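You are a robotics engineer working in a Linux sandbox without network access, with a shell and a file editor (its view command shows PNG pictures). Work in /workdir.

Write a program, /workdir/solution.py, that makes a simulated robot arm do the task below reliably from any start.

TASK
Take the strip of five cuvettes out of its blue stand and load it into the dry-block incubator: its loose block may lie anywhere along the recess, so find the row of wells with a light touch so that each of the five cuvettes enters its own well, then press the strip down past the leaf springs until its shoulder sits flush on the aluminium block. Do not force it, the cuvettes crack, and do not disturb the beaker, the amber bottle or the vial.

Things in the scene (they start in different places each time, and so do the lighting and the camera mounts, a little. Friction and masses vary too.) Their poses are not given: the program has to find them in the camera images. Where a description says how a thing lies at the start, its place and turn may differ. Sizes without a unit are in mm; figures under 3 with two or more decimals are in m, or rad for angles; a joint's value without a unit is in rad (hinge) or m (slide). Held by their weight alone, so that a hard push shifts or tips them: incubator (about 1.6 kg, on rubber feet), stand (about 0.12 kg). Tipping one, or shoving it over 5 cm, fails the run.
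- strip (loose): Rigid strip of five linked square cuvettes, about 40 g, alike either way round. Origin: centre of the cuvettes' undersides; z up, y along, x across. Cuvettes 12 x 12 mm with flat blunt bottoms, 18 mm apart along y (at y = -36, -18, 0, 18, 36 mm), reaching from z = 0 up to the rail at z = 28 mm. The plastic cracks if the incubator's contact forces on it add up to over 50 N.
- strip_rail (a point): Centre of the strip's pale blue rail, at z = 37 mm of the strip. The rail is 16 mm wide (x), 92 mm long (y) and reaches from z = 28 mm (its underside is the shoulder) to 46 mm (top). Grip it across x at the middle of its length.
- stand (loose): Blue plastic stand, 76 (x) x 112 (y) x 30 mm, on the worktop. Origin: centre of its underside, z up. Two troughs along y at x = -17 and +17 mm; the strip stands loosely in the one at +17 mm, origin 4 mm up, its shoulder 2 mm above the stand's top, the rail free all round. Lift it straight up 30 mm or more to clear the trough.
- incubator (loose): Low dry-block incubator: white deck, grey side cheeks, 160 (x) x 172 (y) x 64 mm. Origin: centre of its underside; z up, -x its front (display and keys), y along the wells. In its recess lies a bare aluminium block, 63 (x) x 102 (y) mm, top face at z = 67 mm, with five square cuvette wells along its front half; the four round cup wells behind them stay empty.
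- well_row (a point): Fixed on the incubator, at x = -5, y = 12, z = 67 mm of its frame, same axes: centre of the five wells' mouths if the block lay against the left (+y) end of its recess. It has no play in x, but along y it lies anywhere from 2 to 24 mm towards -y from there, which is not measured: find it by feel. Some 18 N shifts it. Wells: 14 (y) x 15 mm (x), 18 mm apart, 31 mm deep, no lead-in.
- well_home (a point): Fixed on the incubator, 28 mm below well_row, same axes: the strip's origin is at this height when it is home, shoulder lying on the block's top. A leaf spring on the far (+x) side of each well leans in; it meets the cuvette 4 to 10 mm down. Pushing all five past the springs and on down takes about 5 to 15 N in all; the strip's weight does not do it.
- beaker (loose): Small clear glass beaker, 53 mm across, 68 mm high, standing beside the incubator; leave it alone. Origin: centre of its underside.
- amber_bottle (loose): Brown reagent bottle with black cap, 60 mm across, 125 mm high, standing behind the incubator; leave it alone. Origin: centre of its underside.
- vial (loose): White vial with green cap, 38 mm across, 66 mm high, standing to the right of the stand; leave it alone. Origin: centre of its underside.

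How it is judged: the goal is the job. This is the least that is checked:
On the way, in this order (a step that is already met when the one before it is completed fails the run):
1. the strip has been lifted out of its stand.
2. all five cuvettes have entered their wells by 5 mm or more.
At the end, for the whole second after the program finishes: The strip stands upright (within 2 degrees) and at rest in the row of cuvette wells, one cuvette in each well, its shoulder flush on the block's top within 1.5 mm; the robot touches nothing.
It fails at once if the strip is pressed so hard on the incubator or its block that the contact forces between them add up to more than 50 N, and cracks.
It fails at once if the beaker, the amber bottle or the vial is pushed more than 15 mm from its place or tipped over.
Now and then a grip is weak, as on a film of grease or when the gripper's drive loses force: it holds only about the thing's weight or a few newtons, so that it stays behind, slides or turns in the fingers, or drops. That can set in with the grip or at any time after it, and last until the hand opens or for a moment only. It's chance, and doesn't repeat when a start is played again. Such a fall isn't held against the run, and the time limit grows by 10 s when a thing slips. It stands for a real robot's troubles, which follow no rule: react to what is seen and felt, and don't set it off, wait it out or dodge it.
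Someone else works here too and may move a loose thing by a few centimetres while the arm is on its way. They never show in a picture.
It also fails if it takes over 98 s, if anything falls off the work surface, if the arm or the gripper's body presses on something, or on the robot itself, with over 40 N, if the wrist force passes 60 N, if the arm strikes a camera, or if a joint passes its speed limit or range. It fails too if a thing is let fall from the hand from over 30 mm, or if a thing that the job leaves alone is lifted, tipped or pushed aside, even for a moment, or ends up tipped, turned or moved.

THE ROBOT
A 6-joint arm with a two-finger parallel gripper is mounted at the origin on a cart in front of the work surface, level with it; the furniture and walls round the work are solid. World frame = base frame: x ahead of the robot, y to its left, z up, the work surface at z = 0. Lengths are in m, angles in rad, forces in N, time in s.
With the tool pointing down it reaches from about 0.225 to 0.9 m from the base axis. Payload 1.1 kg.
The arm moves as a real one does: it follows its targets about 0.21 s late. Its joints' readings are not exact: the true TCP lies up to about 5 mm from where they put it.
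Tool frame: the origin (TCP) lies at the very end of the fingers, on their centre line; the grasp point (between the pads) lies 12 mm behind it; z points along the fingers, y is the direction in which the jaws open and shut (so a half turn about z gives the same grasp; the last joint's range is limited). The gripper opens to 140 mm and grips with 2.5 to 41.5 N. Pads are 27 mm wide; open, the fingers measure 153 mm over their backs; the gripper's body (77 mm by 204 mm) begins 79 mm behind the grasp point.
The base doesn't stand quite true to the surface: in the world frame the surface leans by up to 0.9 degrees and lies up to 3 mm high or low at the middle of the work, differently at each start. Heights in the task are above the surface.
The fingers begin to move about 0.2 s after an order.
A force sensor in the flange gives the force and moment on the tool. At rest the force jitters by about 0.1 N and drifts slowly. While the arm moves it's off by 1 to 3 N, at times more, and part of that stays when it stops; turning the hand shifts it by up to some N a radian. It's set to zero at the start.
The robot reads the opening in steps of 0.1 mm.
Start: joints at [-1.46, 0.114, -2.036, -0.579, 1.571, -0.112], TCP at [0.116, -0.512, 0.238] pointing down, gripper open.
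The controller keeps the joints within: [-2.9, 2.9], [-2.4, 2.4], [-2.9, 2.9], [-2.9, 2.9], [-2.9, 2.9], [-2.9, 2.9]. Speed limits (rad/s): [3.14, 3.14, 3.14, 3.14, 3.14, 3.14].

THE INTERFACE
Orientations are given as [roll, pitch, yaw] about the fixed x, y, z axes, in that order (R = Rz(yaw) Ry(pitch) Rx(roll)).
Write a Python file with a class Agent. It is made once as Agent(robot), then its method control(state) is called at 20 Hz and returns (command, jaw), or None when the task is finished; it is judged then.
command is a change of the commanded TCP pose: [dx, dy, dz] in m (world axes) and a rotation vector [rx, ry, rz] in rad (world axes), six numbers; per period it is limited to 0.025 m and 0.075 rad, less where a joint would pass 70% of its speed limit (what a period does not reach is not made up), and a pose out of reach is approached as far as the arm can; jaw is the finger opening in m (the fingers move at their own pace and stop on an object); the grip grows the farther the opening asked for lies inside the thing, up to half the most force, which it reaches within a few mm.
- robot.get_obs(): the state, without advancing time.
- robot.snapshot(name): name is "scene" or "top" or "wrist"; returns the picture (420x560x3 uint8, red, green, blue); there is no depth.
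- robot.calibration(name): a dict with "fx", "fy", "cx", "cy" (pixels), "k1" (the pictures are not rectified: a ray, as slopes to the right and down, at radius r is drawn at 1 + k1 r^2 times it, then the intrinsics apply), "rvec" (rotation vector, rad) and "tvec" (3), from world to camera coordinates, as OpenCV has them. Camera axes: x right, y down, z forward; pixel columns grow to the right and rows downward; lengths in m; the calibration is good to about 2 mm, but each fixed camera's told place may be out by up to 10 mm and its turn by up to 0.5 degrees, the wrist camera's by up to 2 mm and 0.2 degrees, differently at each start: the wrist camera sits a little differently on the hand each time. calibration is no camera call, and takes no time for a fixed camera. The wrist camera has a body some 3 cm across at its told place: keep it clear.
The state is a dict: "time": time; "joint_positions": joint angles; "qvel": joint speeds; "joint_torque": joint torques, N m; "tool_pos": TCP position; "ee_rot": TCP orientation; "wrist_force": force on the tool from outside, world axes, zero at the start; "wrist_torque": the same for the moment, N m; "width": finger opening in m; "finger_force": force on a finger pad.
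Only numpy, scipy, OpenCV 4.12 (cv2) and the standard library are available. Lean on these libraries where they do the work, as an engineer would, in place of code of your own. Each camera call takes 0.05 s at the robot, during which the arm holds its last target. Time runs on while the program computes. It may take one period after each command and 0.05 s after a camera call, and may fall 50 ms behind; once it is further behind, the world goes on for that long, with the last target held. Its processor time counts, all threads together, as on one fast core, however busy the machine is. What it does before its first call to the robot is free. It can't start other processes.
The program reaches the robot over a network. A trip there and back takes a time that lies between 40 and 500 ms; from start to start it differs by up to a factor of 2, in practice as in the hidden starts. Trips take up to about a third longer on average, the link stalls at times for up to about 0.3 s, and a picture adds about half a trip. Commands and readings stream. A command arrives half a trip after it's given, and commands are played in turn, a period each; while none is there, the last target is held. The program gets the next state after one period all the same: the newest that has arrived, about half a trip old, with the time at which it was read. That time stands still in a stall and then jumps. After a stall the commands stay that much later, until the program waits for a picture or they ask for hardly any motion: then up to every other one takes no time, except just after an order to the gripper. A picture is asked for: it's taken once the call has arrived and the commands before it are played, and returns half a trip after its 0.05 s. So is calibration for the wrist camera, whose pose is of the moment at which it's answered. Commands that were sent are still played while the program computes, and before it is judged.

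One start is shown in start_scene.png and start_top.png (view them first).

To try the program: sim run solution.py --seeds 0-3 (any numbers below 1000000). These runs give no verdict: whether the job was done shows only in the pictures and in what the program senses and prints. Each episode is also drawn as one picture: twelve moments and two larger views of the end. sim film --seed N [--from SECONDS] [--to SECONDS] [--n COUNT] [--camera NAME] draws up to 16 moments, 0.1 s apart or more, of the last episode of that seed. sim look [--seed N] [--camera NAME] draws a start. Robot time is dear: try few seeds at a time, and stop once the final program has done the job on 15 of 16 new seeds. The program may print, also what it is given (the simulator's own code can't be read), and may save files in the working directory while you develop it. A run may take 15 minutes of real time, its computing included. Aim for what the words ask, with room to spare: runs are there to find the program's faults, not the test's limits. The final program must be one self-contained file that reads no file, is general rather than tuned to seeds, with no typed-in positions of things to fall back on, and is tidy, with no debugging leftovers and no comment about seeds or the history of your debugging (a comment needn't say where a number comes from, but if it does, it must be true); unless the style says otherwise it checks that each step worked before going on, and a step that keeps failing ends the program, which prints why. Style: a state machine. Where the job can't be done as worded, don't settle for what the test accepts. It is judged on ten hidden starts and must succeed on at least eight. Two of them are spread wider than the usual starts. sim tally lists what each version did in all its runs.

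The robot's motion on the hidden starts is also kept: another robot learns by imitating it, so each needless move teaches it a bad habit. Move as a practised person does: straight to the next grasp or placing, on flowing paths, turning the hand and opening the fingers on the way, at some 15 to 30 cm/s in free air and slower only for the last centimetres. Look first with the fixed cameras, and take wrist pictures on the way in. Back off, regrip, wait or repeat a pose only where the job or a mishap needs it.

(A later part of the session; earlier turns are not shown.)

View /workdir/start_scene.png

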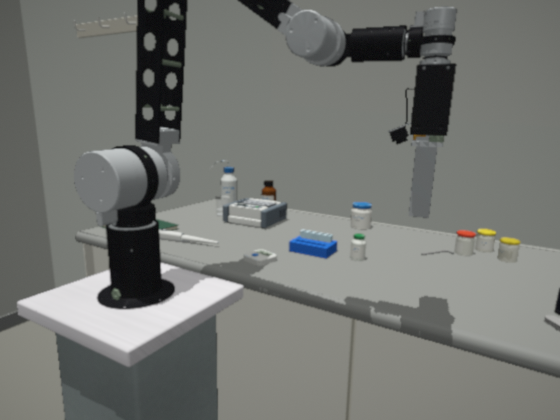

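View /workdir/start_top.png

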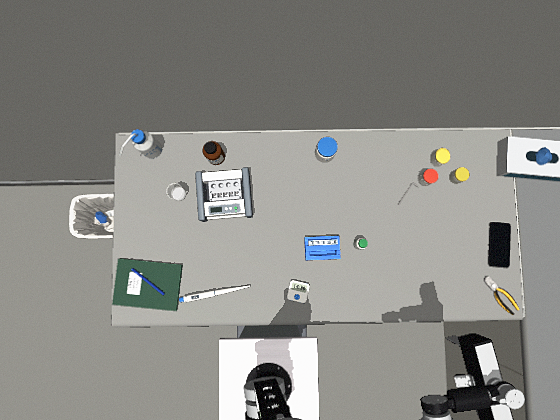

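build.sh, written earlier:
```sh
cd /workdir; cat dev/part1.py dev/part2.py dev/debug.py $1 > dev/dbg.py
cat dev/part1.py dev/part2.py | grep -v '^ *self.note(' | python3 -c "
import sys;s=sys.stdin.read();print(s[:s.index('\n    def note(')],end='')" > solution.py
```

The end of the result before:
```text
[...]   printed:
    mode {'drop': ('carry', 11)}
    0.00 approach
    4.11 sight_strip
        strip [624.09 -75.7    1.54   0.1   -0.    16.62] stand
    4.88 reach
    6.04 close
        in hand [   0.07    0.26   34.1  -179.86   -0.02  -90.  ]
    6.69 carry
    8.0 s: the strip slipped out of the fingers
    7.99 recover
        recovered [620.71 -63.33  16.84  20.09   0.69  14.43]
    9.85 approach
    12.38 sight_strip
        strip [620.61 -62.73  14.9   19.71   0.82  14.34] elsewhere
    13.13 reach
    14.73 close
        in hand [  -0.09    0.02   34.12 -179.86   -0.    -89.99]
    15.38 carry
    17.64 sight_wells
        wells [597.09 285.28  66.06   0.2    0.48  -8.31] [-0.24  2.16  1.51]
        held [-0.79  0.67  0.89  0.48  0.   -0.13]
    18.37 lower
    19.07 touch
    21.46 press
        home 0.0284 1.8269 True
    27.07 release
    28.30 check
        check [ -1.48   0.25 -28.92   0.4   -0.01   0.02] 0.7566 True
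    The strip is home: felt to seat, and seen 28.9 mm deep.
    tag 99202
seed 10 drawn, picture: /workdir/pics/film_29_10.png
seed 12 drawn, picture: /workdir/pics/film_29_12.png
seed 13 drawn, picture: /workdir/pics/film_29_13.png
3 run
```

```bash
cd /workdir; sim film --seed 12 --from 8.3 --to 10.6 --n 12 --camera wrist; cat solution.py
```

View /workdir/pics/film_29_12.png

```text
picture: /workdir/pics/part_1_12.png
"""Load a strip of five cuvettes from its stand into the dry-block incubator.

The top camera finds the stand and the incubator roughly.  One wrist picture above each
refines this by fitting edge models; above the incubator the same picture also shows how the
strip sits in the fingers.  The wells are then found with a light touch and the strip is
pressed home under a force limit.  Poses are 4x4 matrices; units are m, rad, N and s.
"""
import copy
import itertools
from collections import Counter

import cv2
import numpy as np
from numpy.linalg import inv, norm
from scipy.interpolate import BPoly
from scipy.optimize import least_squares
from scipy.spatial.transform import Rotation, Slerp

cv2.setNumThreads(1)

MM = 1e-3
DEG = np.pi / 180
DT = 0.05
UP = np.array([0.0, 0.0, 1.0])

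# Strip, in its own frame.
RAIL_WIDTH = 16 * MM
SHOULDER = 28 * MM
RAIL_TOP = 46 * MM
STRIP_IN_STAND = np.array([17, 0, 4]) * MM

# Incubator.  Its frame is used with the origin raised to the level of the block's top.
BLOCK_TOP = 67 * MM
WELL_X = -5 * MM
BLOCK_TRAVEL = (-12 * MM, 10 * MM)


# ------------------------------------------------------------------ geometry

def pose(position=(0, 0, 0), rotvec=(0, 0, 0)):
    matrix = np.eye(4)
    matrix[:3, :3] = Rotation.from_rotvec(rotvec).as_matrix()
    matrix[:3, 3] = position
    return matrix


def transform(matrix, points):
    return points @ matrix[:3, :3].T + matrix[:3, 3]


def yaw_of(matrix):
    return np.arctan2(matrix[1, 0], matrix[0, 0])


def rotvec_of(matrix):
    return Rotation.from_matrix(matrix[:3, :3]).as_rotvec()


def levelled(matrix):
    return pose(matrix[:3, 3], UP * yaw_of(matrix))


def raised(matrix, height):
    return pose(UP * height) @ matrix


def span(limit, step):
    return np.arange(-limit, limit + step / 2, step)


# --------------------------------------------------------------- edge models
# An edge model is an array of rows (x, y, z, nx, ny, nz): a point on an edge and the unit
# normal towards its brighter side.  The helpers take millimetres.

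def line(start, end, normal, step=2.5):
    start, end = np.array(start, float), np.array(end, float)
    count = max(6, int(norm(end - start) / step))
    points = np.linspace(start, end, count + 4)[2:-2]
    return np.c_[points * MM, np.tile(normal, (count, 1))]


def rectangle(x0, x1, y0, y1, z, bright):
    """Outline of a level rectangle; bright is 1 if it is brighter inside, else -1."""
    return np.vstack([line((x0, y0, z), (x0, y1, z), (bright, 0, 0)),
                      line((x1, y0, z), (x1, y1, z), (-bright, 0, 0)),
                      line((x0, y0, z), (x1, y0, z), (0, bright, 0)),
                      line((x0, y1, z), (x1, y1, z), (0, -bright, 0))])


def circle(x, y, z, radius, bright, count=16):
    angles = np.linspace(0, 2 * np.pi, count, endpoint=False)
    radial = np.c_[np.cos(angles), np.sin(angles), np.zeros(count)]
    return np.c_[((x, y, z) + radius * radial) * MM, -bright * radial]


# The incubator's markings, measured in wrist pictures.
DECK = np.vstack([
    line((44.2, -63, -2.4), (44.2, 63, -2.4), (1, 0, 0)),
    line((-23.4, -63, -2.4), (-23.4, 63, -2.4), (-1, 0, 0)),
    *[line((x0, side * 63.2, -2.4), (x1, side * 63.2, -2.4), (0, -side, 0))
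      for x0, x1 in ((44, 72), (-67, -23)) for side in (-1, 1)],
    rectangle(-63.9, -36.4, -49.5, 49.5, -1.2, -1),
    rectangle(-58.2, -42.2, 8.5, 44.5, -1.2, -1),
    circle(-50.2, -5.5, -0.2, 5, 1),
    circle(-50.2, -19.5, -0.2, 5, 1)])
# For the rough search, long edges that show even when the hand hides the panel.
INCUBATOR = np.vstack([
    DECK,
    rectangle(44.2, 72.5, -63.2, 63.2, -2.4, 1),
    line((41.5, -45, 0), (41.5, 45, 0), (-1, 0, 0)),
    *[line((x0, side * y, z), (x1, side * y, z), (0, side * bright, 0), 1.5)
      for x0, x1, y, z, bright in ((44, 72, 63.2, -2.4, -1), (-67, -23, 63.2, -2.4, -1), (-20, 40, 64, -4, 1))
      for side in (-1, 1)]])
BLOCK = np.vstack([
    line((41.5, -51, 0), (41.5, 51, 0), (-1, 0, 0)),
    line((-21.8, -51, 0), (-21.8, 51, 0), (1, 0, 0)),
    *[circle(26, y, 0, 7.6, -1) for y in (-36, -12, 12, 36)],
    *[circle(x, y, 0, 2.7, -1) for x in (-17, 7) for y in (-46, 46)]])
CUVETTES = (-36, -18, 0, 18, 36)
RAIL = np.vstack([rectangle(-5.1, 5.1, y - 5.8, y + 5.8, 46, -1) for y in CUVETTES]
                 + [line((8.1 * side, -46, 46), (8.1 * side, 46, 46), (-side, 0, 0), 4) for side in (-1, 1)])
RAIL_ENDS = np.vstack([line((-8, 46 * end, 46), (8, 46 * end, 46), (0, -end, 0), 1) for end in (-1, 1)])
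STAND = np.vstack([rectangle(-38, 38, -56, 56, 30, 1), rectangle(9, 25, -46, 46, 50, -1)])


# -------------------------------------------------------------------- vision

STRIP_SEEN = 0.5   # share of the strip's edges that must be found


class View:
    """A picture together with the camera's intrinsics and its pose in the world."""

    def __init__(self, image, calibration, camera):
        self.rgb = image.astype(np.float32)
        self.grey = cv2.cvtColor(self.rgb, cv2.COLOR_RGB2GRAY)
        self.red = self.rgb[..., 0].copy()
        self.focal = np.array([calibration["fx"], calibration["fy"]])
        self.centre = np.array([calibration["cx"], calibration["cy"]])
        self.k1 = calibration["k1"]
        self.eye = camera[:3, 3]
        self.to_camera = inv(camera)
        self.clear = np.zeros(image.shape[:2], np.uint8)
        self.clear[3:-3, 3:-3] = 1

    def project(self, points):
        local = transform(self.to_camera, points)
        slope = local[..., :2] / local[..., 2:]
        return slope * (1 + self.k1 * (slope ** 2).sum(-1, keepdims=True)) * self.focal + self.centre

    def without(self, frame, low, high):
        """This view less what a box (mm, in `frame`) hides."""
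        corners = np.array(list(itertools.product(*zip(low, high)))) * MM
        pixels = self.project(transform(frame, corners)).round().astype(np.int32)
        view = copy.copy(self)
        view.clear = cv2.fillConvexPoly(self.clear.copy(), cv2.convexHull(pixels), 0)
        return view

    @staticmethod
    def sample(image, pixels, mode=cv2.INTER_LINEAR):
        return cv2.remap(image, pixels.astype(np.float32), None, mode)

    def brightness(self):
        """Log brightness, whose steps are the same in light and in shadow."""
        return np.log(self.grey + 10)

    def blueness(self):
        red, _, blue = cv2.split(self.rgb)
        return 2 * (blue - red) / (blue + red + 20)

    def edge_pixels(self, edges, frame):
        """Where a model's edges fall: pixels, unit normals, and which are in clear view."""
        pixels = self.project(transform(frame, edges[:, :3]))
        normals = self.project(transform(frame, edges[:, :3] + 0.1 * MM * edges[:, 3:])) - pixels
        normals /= norm(normals, axis=1, keepdims=True)
        return pixels, normals, self.sample(self.clear, pixels[None], cv2.INTER_NEAREST)[0] > 0

    def search(self, image, edges, around, reach, cell, yaws):
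        """Best level placement of an edge model near the pose `around`: (pose, score 0..1)."""
        margin = int(norm(edges[:, :2], axis=1).max() / cell) + 1
        half = np.ceil(np.array(reach) / cell).astype(int) + margin
        xs, ys = (np.arange(-n, n + 1) * cell for n in half)
        level = np.median(edges[:, 2])
        grid = np.stack(np.broadcast_arrays(xs[:, None], ys[None, :], level), -1)
        pixels = self.project(transform(around, grid))
        plane = cv2.GaussianBlur(self.sample(image, pixels), (0, 0), 0.8)
        slope = np.dstack(np.gradient(plane))
        slope /= norm(slope, axis=2, keepdims=True) + 0.04
        slope *= cv2.erode(self.sample(self.clear, pixels, cv2.INTER_NEAREST), None)[..., None]
        best = (-np.inf, None)
        for yaw in yaws:
            turn = pose(rotvec=UP * yaw)
            cells = np.round(transform(turn, edges[:, :3])[:, :2] / cell).astype(int) + margin
            template = np.zeros((2 * margin + 1, 2 * margin + 1, 2), np.float32)
            np.add.at(template, tuple(cells.T), transform(turn, edges[:, 3:])[:, :2])
            _, score, _, (j, i) = cv2.minMaxLoc(cv2.matchTemplate(slope, template, cv2.TM_CCORR))
            if score > best[0]:
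                best = (score, around @ pose((xs[i + margin], ys[j + margin], 0)) @ turn)
        return best[1], best[0] / len(edges)

    def profiles(self, image, pixels, normals, offsets):
        """Edge strength along each normal: the step up in brightness."""
        spots = pixels[:, None] + offsets[None, :, None] * normals[:, None]
        return (self.sample(image, spots + 0.6 * normals[:, None], cv2.INTER_CUBIC)
                - self.sample(image, spots - 0.6 * normals[:, None], cv2.INTER_CUBIC))

    def support(self, image, edges, frame):
        """How well the picture bears out a placed model, from 0 to 1."""
        pixels, normals, seen = self.edge_pixels(edges, frame)
        step = np.maximum(self.profiles(image, pixels, normals, np.zeros(1))[:, 0], 0)
        return np.mean(seen * step / (step + 10))

    def fit(self, image, model, sigma, radii):
        """Fit model(x) -> (edges, frame) under the prior x ~ N(0, sigma).

        Each round looks for the edges within one of `radii` (pixels) of the model.
        Returns x and the share of the visible edge points that lie on an edge.
        """
        x = np.zeros(len(sigma))
        for radius in radii:
            pixels, normals, seen = self.edge_pixels(*model(x * sigma))
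            offsets = np.arange(-radius, radius + 0.1, 0.25)
            strength = self.profiles(image, pixels, normals, offsets)
            peak = (strength * (1 - 0.5 * (offsets / radius) ** 2)).argmax(1)
            rows = np.arange(len(peak))
            for _ in range(3):
                peak = np.clip(peak, 1, len(offsets) - 2)
                before, top, after = (strength[rows, peak + k] for k in (-1, 0, 1))
                peak += (after > top).astype(int) - (before > top)
            used = seen & (top > 4) & (top >= before) & (top >= after)
            if used.sum() < 20:
                return x * sigma, 0.0
            shift = offsets[np.clip(peak, 0, len(offsets) - 1)]
            shift += 0.125 * (after - before) / np.maximum(2 * top - before - after, 1e-3)
            found, normals = (pixels + shift[:, None] * normals)[used], normals[used]
            scale = 0.2 * radius

            def misses(x):
                edges, frame = model(x * sigma)
                return ((self.project(transform(frame, edges[used, :3])) - found) * normals).sum(1)

            def residuals(x):
                miss = misses(x) / scale
                return np.r_[0.5 * miss / (1 + miss ** 2) ** 0.4, x]

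            x = least_squares(residuals, x, max_nfev=6).x
        return x * sigma, (np.abs(misses(x)) < 0.7).sum() / seen.sum()


def find_stand(view, around, reach, cell, yaws):
    """Rough pose of the strip's place in the stand, or None."""
    stand, score = view.search(view.blueness(), STAND, around, reach, cell, yaws)
    return stand @ pose(STRIP_IN_STAND) if score > 0.4 else None


def find_incubator(view, around, reach, cell, yaws):
    """Rough pose of the incubator, or None."""
    incubator, score = view.search(view.brightness(), INCUBATOR, around, reach, cell, yaws)
    return incubator if score > 0.2 else None


def fit_incubator(view, rough):
    """Poses of the incubator and of the row of wells, or None."""
    sigma = np.r_[np.array([3, 3, 4]) * MM, np.array([0.6, 0.3, 2]) * DEG, 2 * MM]
    x, _ = view.fit(view.grey, lambda x: (DECK, rough @ pose(x[:3], x[3:])), sigma[:6], (5, 3))
    deck = rough @ pose(x[:3], x[3:])
    slide = max(np.arange(BLOCK_TRAVEL[0] - MM, BLOCK_TRAVEL[1] + MM, 0.5 * MM),
                key=lambda y: view.support(view.grey, BLOCK, deck @ pose((0, y, 0))))
    level = levelled(deck)

    def model(x):
        edges = np.vstack([DECK, BLOCK + (0, slide + x[6], 0, 0, 0, 0)])
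        return edges, level @ pose(x[:3], x[3:6])

    x, share = view.fit(view.grey, model, sigma, (3, 1.5))
    incubator = model(x)[1]
    return (incubator, incubator @ pose((WELL_X, slide + x[6], 0))) if share > 0.65 else None


def strip_edges(view, strip):
    """The rail's top and, seen through its openings, the white far rim of each cuvette."""
    eye = transform(inv(strip), view.eye) / MM
    rims = [y + np.copysign(5.2, y - eye[1]) for y in CUVETTES]
    return np.vstack([RAIL] + [line((-5, y + side, 29), (5, y + side, 29), (0, -side, 0))
                               for y in rims for side in (-1, 1)])


def fit_strip(view, rough, sigma, grid=([0], [0], [0], [0])):
    """Refine the strip's pose: (pose, share of its edges found).

    `sigma` is the prior's spread about the best point of `grid`, which lists the x, y, z and
    pitch offsets to try; both are in mm and degrees, about the centre of the rail.
    """
    edges, pivot = strip_edges(view, rough), pose(UP * (SHOULDER + RAIL_TOP) / 2)

    def moved(strip, x):
        return strip @ pivot @ pose(np.array(x[:3]) * MM, np.array(x[3:]) * DEG) @ inv(pivot)

    start = max((moved(rough, (*x, 0, 0)) for x in itertools.product(*grid)),
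                key=lambda strip: view.support(view.red, edges, strip))
    x, share = view.fit(view.red, lambda x: (edges, moved(start, x)), np.array(sigma), (2.5, 1.5, 1.5))
    return moved(start, x), share


def fit_held_strip(view, expected, wells):
    """Pose of the strip in the fingers, or None."""
    # Unless it has slipped, the strip is as level as the bench that it and the incubator stood on.
    pitch = np.arcsin(wells[2, 1] - expected[2, 1]) / DEG
    strip, share = fit_strip(view, expected, (2, 1, 1, 0.25, 0.05, 0.3),
                             (span(2, 1), span(2, 1), [0], [pitch]))
    if share < 0.68:
        slipped, better = fit_strip(view, strip, (1, 2, 2, 3, 0.05, 0.3),
                                    ([0], span(7, 1), span(13.5, 1.5), span(16, 4)))
        if better > share + 0.05:
            strip, share = slipped, better
    return strip if share > 0.4 else None


def find_upright_strip(view, around, reach, heights, yaws):
    """The strip standing or leaning at one of the heights above the pose `around`, or None."""
    image, edges = np.log(view.red + 10), np.vstack([RAIL, RAIL_ENDS])
    sigma = (2, 2, 5, 4, 1, 2)

    def slid(rough, pitch):
        return fit_strip(view, rough, sigma, ([0], span(22, 1), span(8, 4), [pitch]))[0]

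    def best(roughs):
        fits = [fit_strip(view, rough, sigma, ([0], span(2, 1), span(6, 3), span(8, 4))) for rough in roughs]
        return max(fits, key=lambda fit: fit[1])

    # Settle the height, then the lean, then which of the repeating openings is which.
    strip, _ = best(slid(view.search(image, edges, raised(around, height), reach, 1.2 * MM, yaws)[0], 0)
                    for height in heights)
    lean = np.arcsin(strip[2, 1]) / DEG
    strip, _ = best([strip] + [slid(strip, pitch - lean) for pitch in (-16, 0, 16)])
    strip, share = best(strip @ pose((0, shift * MM, 0)) for shift in CUVETTES[1:-1])
< truncated lines 338-465 >
..., -3), (0, -3)]) * MM
    corners = np.vstack([corners, [(0, end - slide) for end in BLOCK_TRAVEL]])
    for start, end in zip(corners, corners[1:]):
        for x, y in np.linspace(start, end, int(norm(end - start) / (CREEP * DT)) + 1)[1:]:
            yield wells @ pose((x, y, 0))


class Agent:
    """Each state is a generator that yields commands and returns the next state.

    survey > approach > sight_strip > reach > close > carry > sight_wells > lower > touch
    > press > release > check.  The states feel, regrip, withdraw and recover deal with mishaps.
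    """

    def __init__(self, robot):
        self.robot = robot
        self.arm = None
        self.commands = self.run()
        self.mishaps = Counter()
        self.strip = None          # last known pose of the strip when it was not held
        self.place = "stand"       # where that is: "stand", "wells" or "elsewhere"
        self.grip = GRIP.copy()
        self.in_hand = None        # pose of the held strip in the tool frame
        self.incubator = None
        self.wells = None
        self.sweep = None
        self.seated = False        # the shoulder was felt to meet the block

    def control(self, state):
        if self.arm is None:
            self.arm = Arm(self.robot)
        self.arm.read(state)
        try:
            command = next(self.commands, None)
        except Failure as failure:
            print(f"Giving up: {failure}.")
            return None
        return None if command is None else (command, self.arm.jaw)

    def run(self):
        state = self.survey
        while state is not None:
            state = yield from state()

    def mishap(self, what, limit):
        """Report a step that did not work; it may do so `limit` times."""
        self.mishaps[what] += 1
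        if self.mishaps[what] > limit:
            raise Failure(f"{what}, {self.mishaps[what]} times")
        print(f"{self.arm.time:.1f} s: {what}")

    def holding(self):
        return abs(self.arm.width - RAIL_WIDTH) < 1.5 * MM

    def held_strip(self):
        return self.arm.tool @ self.in_hand

    def depth(self):
        """How far the held strip's underside is below the block's top."""
        return -(inv(self.wells) @ self.held_strip())[2, 3]

    def hand_for(self, height):
        """The tool pose that holds the strip in line with the wells at this height."""
        return self.wells @ pose(UP * height) @ inv(self.in_hand)

    def far_from(self, goal):
        return norm((goal - self.arm.tool)[:2, 3]) > NEAR

    # States on the way to the grip.

    def survey(self):
        """Find the stand and the incubator with the top camera."""
        view = self.arm.overview()
        around, reach = WORK_AREA
        yaws = span(60, 5) * DEG
        self.strip = find_stand(view, around, reach, 4 * MM, yaws)
        self.incubator = find_incubator(view, raised(around, BLOCK_TOP), reach, 4 * MM, yaws)
        if self.strip is None or self.incubator is None:
            self.mishap("the top camera does not show the stand and the incubator", 2)
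            yield from self.arm.hold(0.5)
            return self.survey
        return self.approach

    def approach(self):
        """Go above the strip, setting the jaws on the way."""
        arm = self.arm
        arm.jaw = JAW_OPEN
        goal = raised(self.strip @ self.grip, HOVER)
        arch = min(0.09, 0.4 * norm((goal - arm.target)[:2, 3]))
        yield from arm.move(goal, [goal[:3, 3] + UP * arch])
        return self.sight_strip

    def sight_strip(self):
        """Measure the strip's pose in a wrist picture."""
        view = yield from self.arm.look()
        strip = None
        if self.place == "stand":
            rough = find_stand(view, self.strip @ pose(-STRIP_IN_STAND), *WRIST_SEARCH)
            if rough is not None:
                fitted, share = fit_strip(view, rough, (2, 2, 4, 0.3, 0.1, 2),
                                          (span(2, 1), span(3, 1), span(4, 2), [0]))
                strip = fitted if share > STRIP_SEEN else None
        if strip is None:
            self.place = "elsewhere"
            strip = find_upright_strip(view, self.strip, (0.05, 0.05), span(12, 12) * MM, span(20, 4) * DEG)
        if strip is None:
            self.mishap("the strip is not where it was expected", 2)
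            return self.recover
        shift = (strip - self.strip)[:3, 3]
        if self.wells is None and norm(shift) < 20 * MM:
            # A small shift is the top camera's error, and applies to the incubator as well.
            self.incubator = pose(shift) @ self.incubator
        self.strip = strip
        if self.far_from(strip):
            self.mishap("the strip has moved", 4)
            return self.approach
        return self.reach

    def reach(self):
        """Lower the open fingers round the rail."""
        arm = self.arm
        goal = self.strip @ self.grip
        above = UP * (arm.target - goal)[2, 3]
        arm.zero = arm.raw_force
        for command in itertools.chain(
                arm.move(goal, [goal[:3, 3] + above, goal[:3, 3] + above / 2], speed=0.15), arm.hold(0.1)):
            yield command
            if arm.force[2] > 12:
                self.mishap("the fingers met something on the way down", 2)
                return self.approach
        return self.close

    def close(self):
        """Grip the rail, and check the opening and the finger force."""
        arm = self.arm
        arm.jaw = JAW_SHUT
        yield from arm.until(lambda: arm.squeeze > FIRM or arm.width < RAIL_WIDTH - 2 * MM, 1.6)
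        if not self.holding():
            self.mishap("the fingers missed the rail", 2)
            arm.jaw = JAW_OPEN
            yield from arm.hold(0.3)
            return self.approach
        if arm.squeeze < FIRM:
            return self.regrip
        self.in_hand = inv(arm.tool) @ self.strip
        return self.press if self.place == "wells" else self.carry

    def regrip(self):
        """The grip is weak while the strip still stands in its place: open and take it afresh."""
        self.mishap("the grip is weak", 4)
        self.arm.jaw = JAW_OPEN
        yield from self.arm.hold(0.3)
        return self.reach

    def recover(self):
        """Look from higher up for a strip that has fallen or gone, near its last known place."""
        arm = self.arm
        arm.jaw = JAW_OPEN
        around = raised(levelled(self.strip), -self.strip[2, 3])
        goal = raised(around @ pose((0, 30 * MM, 0)) @ GRIP, SEARCH_HEIGHT - GRIP[2, 3])
        yield from arm.move(goal, [[*arm.target[:2, 3], SEARCH_HEIGHT]])
        view = yield from arm.look()
        strip = find_upright_strip(view, around @ pose((0, -20 * MM, 0)), (0.1, 0.13),
                                   np.linspace(0, BLOCK_TOP, 5), span(60, 4) * DEG)
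        if strip is None:
            raise Failure("the strip is not to be seen standing upright, so its rail cannot be gripped")
        self.strip, self.place = strip, "elsewhere"
        return self.approach

    # States with the strip in hand.

    def carry(self):
        """Lift the strip straight out and swing it over the wells."""
        arm = self.arm
        row = self.incubator @ pose((WELL_X, 0, 0)) if self.wells is None else self.wells
        self.wells = levelled(row)
        goal = self.hand_for(CARRY)
        start = arm.target[:3, 3]
        top = max(goal[2, 3], start[2] + CARRY) + min(0.2 * norm(goal[:2, 3] - start[:2]), 25 * MM)
        via = [[*start[:2], top], [*start[:2], top], [*goal[:2, 3], top]]
        for command in arm.move(goal, via):
            yield command
            if arm.squeeze < FIRM and arm.target[2, 3] < start[2] + 20 * MM:
                return self.regrip
            if not self.holding():
                return self.after_drop()
        return self.sight_wells

    def after_drop(self):
        """The state to go to when the strip has left the fingers."""
        self.mishap("the strip slipped out of the fingers", 3)
        last = self.held_strip()
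        if norm((last - self.strip)[:2, 3]) < 15 * MM:
            return self.approach
        self.strip = last
        return self.recover

    def sight_wells(self):
        """Measure, in one wrist picture, the wells and how the strip sits in the fingers."""
        arm = self.arm
        view = yield from arm.look()
        if not self.holding():
            return self.after_drop()
        strip = self.held_strip()
        beside = view.without(strip, (-12, -50, -5), (12, 50, 47))
        rough = find_incubator(beside, self.incubator, *WRIST_SEARCH)
        found = None if rough is None else fit_incubator(beside, rough)
        if found is None:
            self.mishap("the wrist camera does not show the incubator", 2)
            yield from arm.move(pose((0, 40 * MM, 50 * MM)) @ arm.tool)
            return self.sight_wells
        self.incubator, self.wells = found
        if self.far_from(self.wells) or self.depth() < -NEAR:
            self.mishap("the incubator has moved", 4)
            yield from arm.move(self.hand_for(CARRY))
            return self.sight_wells

        strip = fit_held_strip(view, strip, self.wells)
        if strip is None:
            self.mishap("the wrist camera does not show the strip in the fingers", 2)
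            return self.sight_wells
        self.in_hand = inv(arm.tool) @ strip
        self.grip[0, 3] = inv(self.in_hand)[0, 3]
        if arm.squeeze < FIRM and self.depth() > -2 * MM:
            # It has slid down and stands on the block.
            self.strip, self.place = strip, "elsewhere"
            return self.regrip
        self.sweep = sweep(self.incubator, self.wells)
        return self.lower

    def lower(self):
        """Line the strip up with the wells on the way down to just above the block."""
        goal = self.hand_for(2.5 * MM)
        via = [goal[:3, 3] + UP * 6 * MM, goal[:3, 3] + UP * 3 * MM]
        for command in self.arm.move(goal, via, speed=0.1, end_speed=CREEP):
            yield command
            if not self.holding():
                return self.release
        return self.touch

    def touch(self):
        """Creep down until the cuvettes are in the wells or touch the block's top."""
        arm = self.arm
        while self.depth() < ENTERED:
            depth = self.depth()
            aside = (self.hand_for(-depth) - arm.tool)[:3, 3] * (depth > -4 * MM)
            yield arm.nudge(-self.wells[:3, 2] * CREEP * DT + 0.04 * aside)
            if not self.holding():
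                return self.release
            if depth < -3 * MM:
                arm.zero = arm.zero + 0.3 * arm.force
            elif arm.force[2] > TOUCH_FORCE:
                return self.feel
        return self.press

    def feel(self):
        """Slide lightly over the block until the cuvettes sink into the wells."""
        arm = self.arm
        yield arm.nudge(-UP * (arm.lead[2] + MM))
        yield from arm.hold(0.6)
        level = self.depth()
        for wells in self.sweep:
            step = (wells - self.wells)[:3, 3]
            self.wells = wells
            yield arm.nudge(step + UP * (arm.force[2] - SLIDE_FORCE) * 0.12 * MM * DT)
            sunk = self.depth() - level
            heading = step / norm(step)
            caught = arm.force @ heading < -6
            if caught or sunk > MM or (sunk > 0.3 * MM and arm.force[2] < 1.2):
                # Sinking begins at the near side of the wells; their far walls catch the strip.
                centre = self.held_strip()[:3, 3] + heading * (-0.7 if caught else 0.5) * MM
                back = (centre - wells[:3, 3]) * (1, 1, 0)
                self.wells = pose(back) @ wells
                yield arm.nudge(back)
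                yield from arm.hold(0.6)
                return self.touch
            if norm(arm.force) > FORCE_LIMIT or not self.holding():
                break
        return self.withdraw

    def withdraw(self):
        """Lift off the block for a fresh look."""
        self.mishap("the wells were not found by feel", 2)
        yield from self.arm.move(raised(self.arm.tool, CARRY + self.depth()), speed=0.1)
        return self.sight_wells

    def press(self):
        """Push past the springs until the shoulder is felt, giving way to sideways forces."""
        arm = self.arm
        drag = urge = 0.0
        depth = self.depth()
        self.seated = False
        while True:
            advance, depth, force = self.depth() - depth, self.depth(), arm.force
            if depth < SHOULDER - 3.5 * MM:
                drag += 0.15 * (force[2] - drag)
            elif force[2] > drag + SEAT_FORCE:
                self.seated = abs(depth - SHOULDER) < 2.5 * MM
                break
            if depth < 4 * MM and force[2] > SEAT_FORCE and self.place != "wells":
                return self.feel
            slipping = arm.squeeze < FIRM and depth > 6 * MM or not self.holding()
            if slipping or depth > SHOULDER + 3 * MM or force[2] > FORCE_LIMIT or urge > 2 * MM:
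                break
            urge = max(urge + (0.5 if advance < 0.03 * MM else -0.5) * MM * DT, 0)
            seat_lead = (drag + SEAT_FORCE) / STIFFNESS + 1.2 * MM
            lead = urge + np.interp(depth, SHOULDER - np.array([8, 3]) * MM, [PRESS_LEAD, seat_lead])
            step = np.clip(lead + arm.lead[2], 0, PRESS_SPEED * DT)
            yield arm.nudge(-self.wells[:3, 2] * step + force * (1, 1, 0) * 0.05 * MM * DT)
        return self.release

    def release(self):
        """Take the force off, let go and rise clear."""
        arm = self.arm
        arm.jaw = JAW_OPEN
        yield arm.nudge(-UP * arm.lead[2])
        yield from arm.hold(0.2)
        rise = max(self.wells[2, 3] + RAIL_TOP + 8 * MM - arm.tool[2, 3], 25 * MM)
        yield from arm.move(raised(arm.tool, rise), speed=0.15)
        return self.check

    def check(self):
        """See whether the shoulder lies on the block; if not, take the strip again."""
        view = yield from self.arm.look()
        found = fit_incubator(view.without(self.wells, (-10, -48, 0), (10, 48, 20)), self.incubator)
        if found is not None:
            self.incubator, self.wells = found
        strip, share = fit_strip(view, self.wells, (1, 1, 2, 1, 1, 0.5),
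                                 (span(1.5, 1.5), span(1, 1), np.arange(-30, 3, 1.5), [0]))
        depth = -(inv(self.wells) @ strip)[2, 3]
        if self.seated and share > STRIP_SEEN and depth > SHOULDER - MM:
            print(f"The strip is home: felt to seat, and seen {depth / MM:.1f} mm deep.")
            return None
        self.mishap("the strip is not home after pressing", 4)
        self.seated = False
        if share > STRIP_SEEN and depth > ENTERED:
            self.strip, self.place = self.wells @ pose(-UP * depth), "wells"
            return self.reach
        self.strip, self.place = self.wells, "elsewhere"
        return self.approach
```

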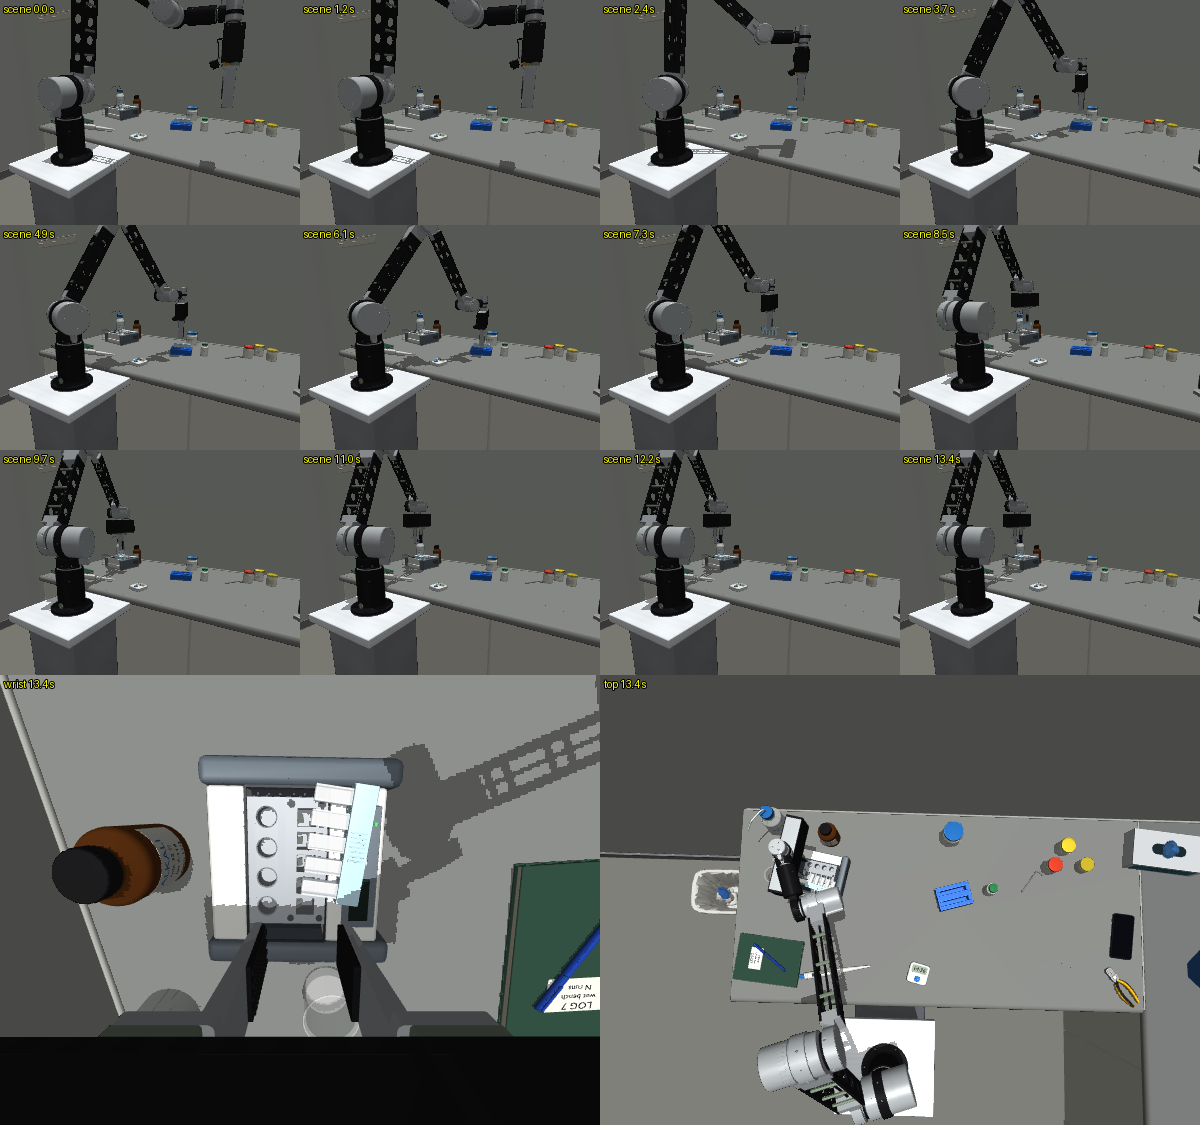

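```bash
cd /workdir; python3 - <<'E'
s=open('dev/part2.py').read()
a='''        arm = self.arm
        arm.jaw = JAW_SHUT
'''
assert s.count(a)==1
s=s.replace(a,'''        arm = self.arm
        yield from arm.until(lambda: arm.width > RAIL_WIDTH + 3 * MM, 1.0)
        arm.jaw = JAW_SHUT
''')
open('dev/part2.py','w').write(s)
E
sh dev/build.sh; sim run dev/dbg.py --seeds 20-27 | grep -v -E '^ +[0-9.]+ [a-z_]+$|in hand|drawn'
```

```text
seed 20: ran (26.28 s, 0.92 s of it while the program computed)
  peaks (forces smoothed over 0.04 s; joint_speed as a share of its limit): {'wrist_N': 14.0, 'joint_speed': 0.2}
  printed:
        strip [ 511.15 -229.01    3.72   -0.08    0.      7.75] stand
        wells [561.37 188.03  63.94  -0.17   0.11   0.79] [ 3.93 -5.25 -2.79]
        held [ 0.37 -0.33  0.74 -0.05  0.   -0.08]
        home 0.0279 1.3531 True
        check [ -1.92  -0.03 -26.81  -0.22  -0.06   0.13] 0.7434 True
    20.8 s: the strip is not home after pressing
        home 0.0268 0.0 True
        check [ -2.     0.21 -27.18   0.21  -0.12   0.17] 0.6947 True
    The strip is home: felt to seat, and seen 27.2 mm deep.
    tag 35938
seed 21: ran (20.85 s, 0.53 s of it while the program computed)
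  peaks (forces smoothed over 0.04 s; joint_speed as a share of its limit): {'wrist_N': 12.76, 'joint_speed': 0.34}
  printed:
        strip [ 514.35 -221.36    4.13    0.09    0.     18.59] stand
        wells [595.46 144.44  64.25  -0.23   0.4  -14.21] [ 1.36 -7.86 -2.9 ]
        held [ 0.48  0.03  0.71  0.09  0.   -0.08]
        home 0.0279 1.6225 True
        check [ -1.37   1.11 -29.06   0.76   0.02   0.07] 0.8097 True
    The strip is home: felt to seat, and seen 29.1 mm deep.
    tag 47127
seed 22: ran (21.12 s, 0.53 s of it while the program computed)
  peaks (forces smoothed over 0.04 s; joint_speed as a share of its limit): {'wrist_N': 13.06, 'joint_speed': 0.3}
  printed:
        strip [ 612.74 -194.47   -1.97    0.04    0.    -17.48] stand
        wells [545.91 187.37  61.55   0.01   0.26   5.28] [-2.02 -1.92  0.5 ]
        held [ 0.2  -0.07  0.46  0.14  0.   -0.09]
        home 0.0289 1.5813 True
        check [ -1.62   0.51 -29.22   0.24  -0.01  -0.18] 0.7965 True
    The strip is home: felt to seat, and seen 29.2 mm deep.
    tag 32214
seed 23: ran (22.35 s, 0.56 s of it while the program computed)
  peaks (forces smoothed over 0.04 s; joint_speed as a share of its limit): {'wrist_N': 25.88, 'joint_speed': 0.3}
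  printed:
        strip [ 496.84 -212.72    6.24    0.27   -0.      8.62] stand
        wells [481.65 167.46  66.97   0.02  -0.02 -13.32] [-2.33 -1.21 -2.27]
        held [ 0.21  0.2  -0.22  0.24  0.   -0.04]
        contact 0.0009
        sunk 0.0003 False [482.28 167.87  66.97   0.02  -0.02 -13.32]
        home 0.0287 3.3519 True
        check [ -1.88   1.26 -29.09   0.36  -0.08   0.02] 0.7965 True
    The strip is home: felt to seat, and seen 29.1 mm deep.
    tag 93627
seed 24: ran (22.24 s, 0.54 s of it while the program computed)
  peaks (forces smoothed over 0.04 s; joint_speed as a share of its limit): {'wrist_N': 14.64, 'joint_speed': 0.22}
  printed:
        strip [ 423.69 -172.74   -0.34    0.25    0.01    9.8 ] stand
        wells [629.75  93.59  67.28   0.52   0.05   0.28] [-0.2   0.56  4.61]
        held [ 2.03  0.78 -0.58  0.76 -0.    0.09]
        home 0.0284 1.8149 True
        check [ -1.89   0.64 -29.03   0.62  -0.03   0.28] 0.7788 True
    The strip is home: felt to seat, and seen 29.0 mm deep.
    tag 69921
seed 25: ran (22.21 s, 0.56 s of it while the program computed)
  peaks (forces smoothed over 0.04 s; joint_speed as a share of its limit): {'wrist_N': 23.36, 'joint_speed': 0.31}
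  printed:
        strip [ 481.22 -125.42    1.98    0.09    0.    -15.  ] stand
        wells [451.63 140.49  65.82  -0.16   0.37  -4.53] [0.72 0.51 0.77]
        held [ 2.05 -0.09  0.54 -0.01  0.    0.06]
        home 0.0288 3.1236 True
        check [ -1.35   0.07 -28.78   0.16   0.06   0.44] 0.9204 True
    The strip is home: felt to seat, and seen 28.8 mm deep.
    tag 13411
seed 26: ran (25.07 s, 0.55 s of it while the program computed)
  peaks (forces smoothed over 0.04 s; joint_speed as a share of its limit): {'wrist_N': 14.59, 'joint_speed': 0.21}
  printed:
        strip [ 628.92 -274.1    -0.83    0.05   -0.      2.25] stand
    6.9 s: the grip is weak
        wells [485.47 155.24  62.02   0.11   0.05   7.2 ] [-0.81  0.61 -0.16]
        held [ 1.11  0.58  0.31  0.35 -0.    0.1 ]
        home 0.0288 1.65 True
        check [ -1.88  -0.36 -29.11   0.38  -0.07  -0.32] 0.7832 True
    The strip is home: felt to seat, and seen 29.1 mm deep.
    tag 21958
seed 27: ran (20.57 s, 0.56 s of it while the program computed)
  peaks (forces smoothed over 0.04 s; joint_speed as a share of its limit): {'wrist_N': 12.91, 'joint_speed': 0.25}
  printed:
        strip [ 612.05 -248.78    1.29    0.27   -0.     -8.09] stand
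        wells [545.82 101.56  67.11   0.61  -0.07  -6.1 ] [ 2.57 -1.65  2.73]
        held [-0.94  0.7  -0.4   0.75 -0.    0.04]
        home 0.0281 1.5928 True
        check [ -1.93   0.43 -28.19   0.56  -0.06   0.27] 0.8274 True
    The strip is home: felt to seat, and seen 28.2 mm deep.
    tag 83849
8 run
```

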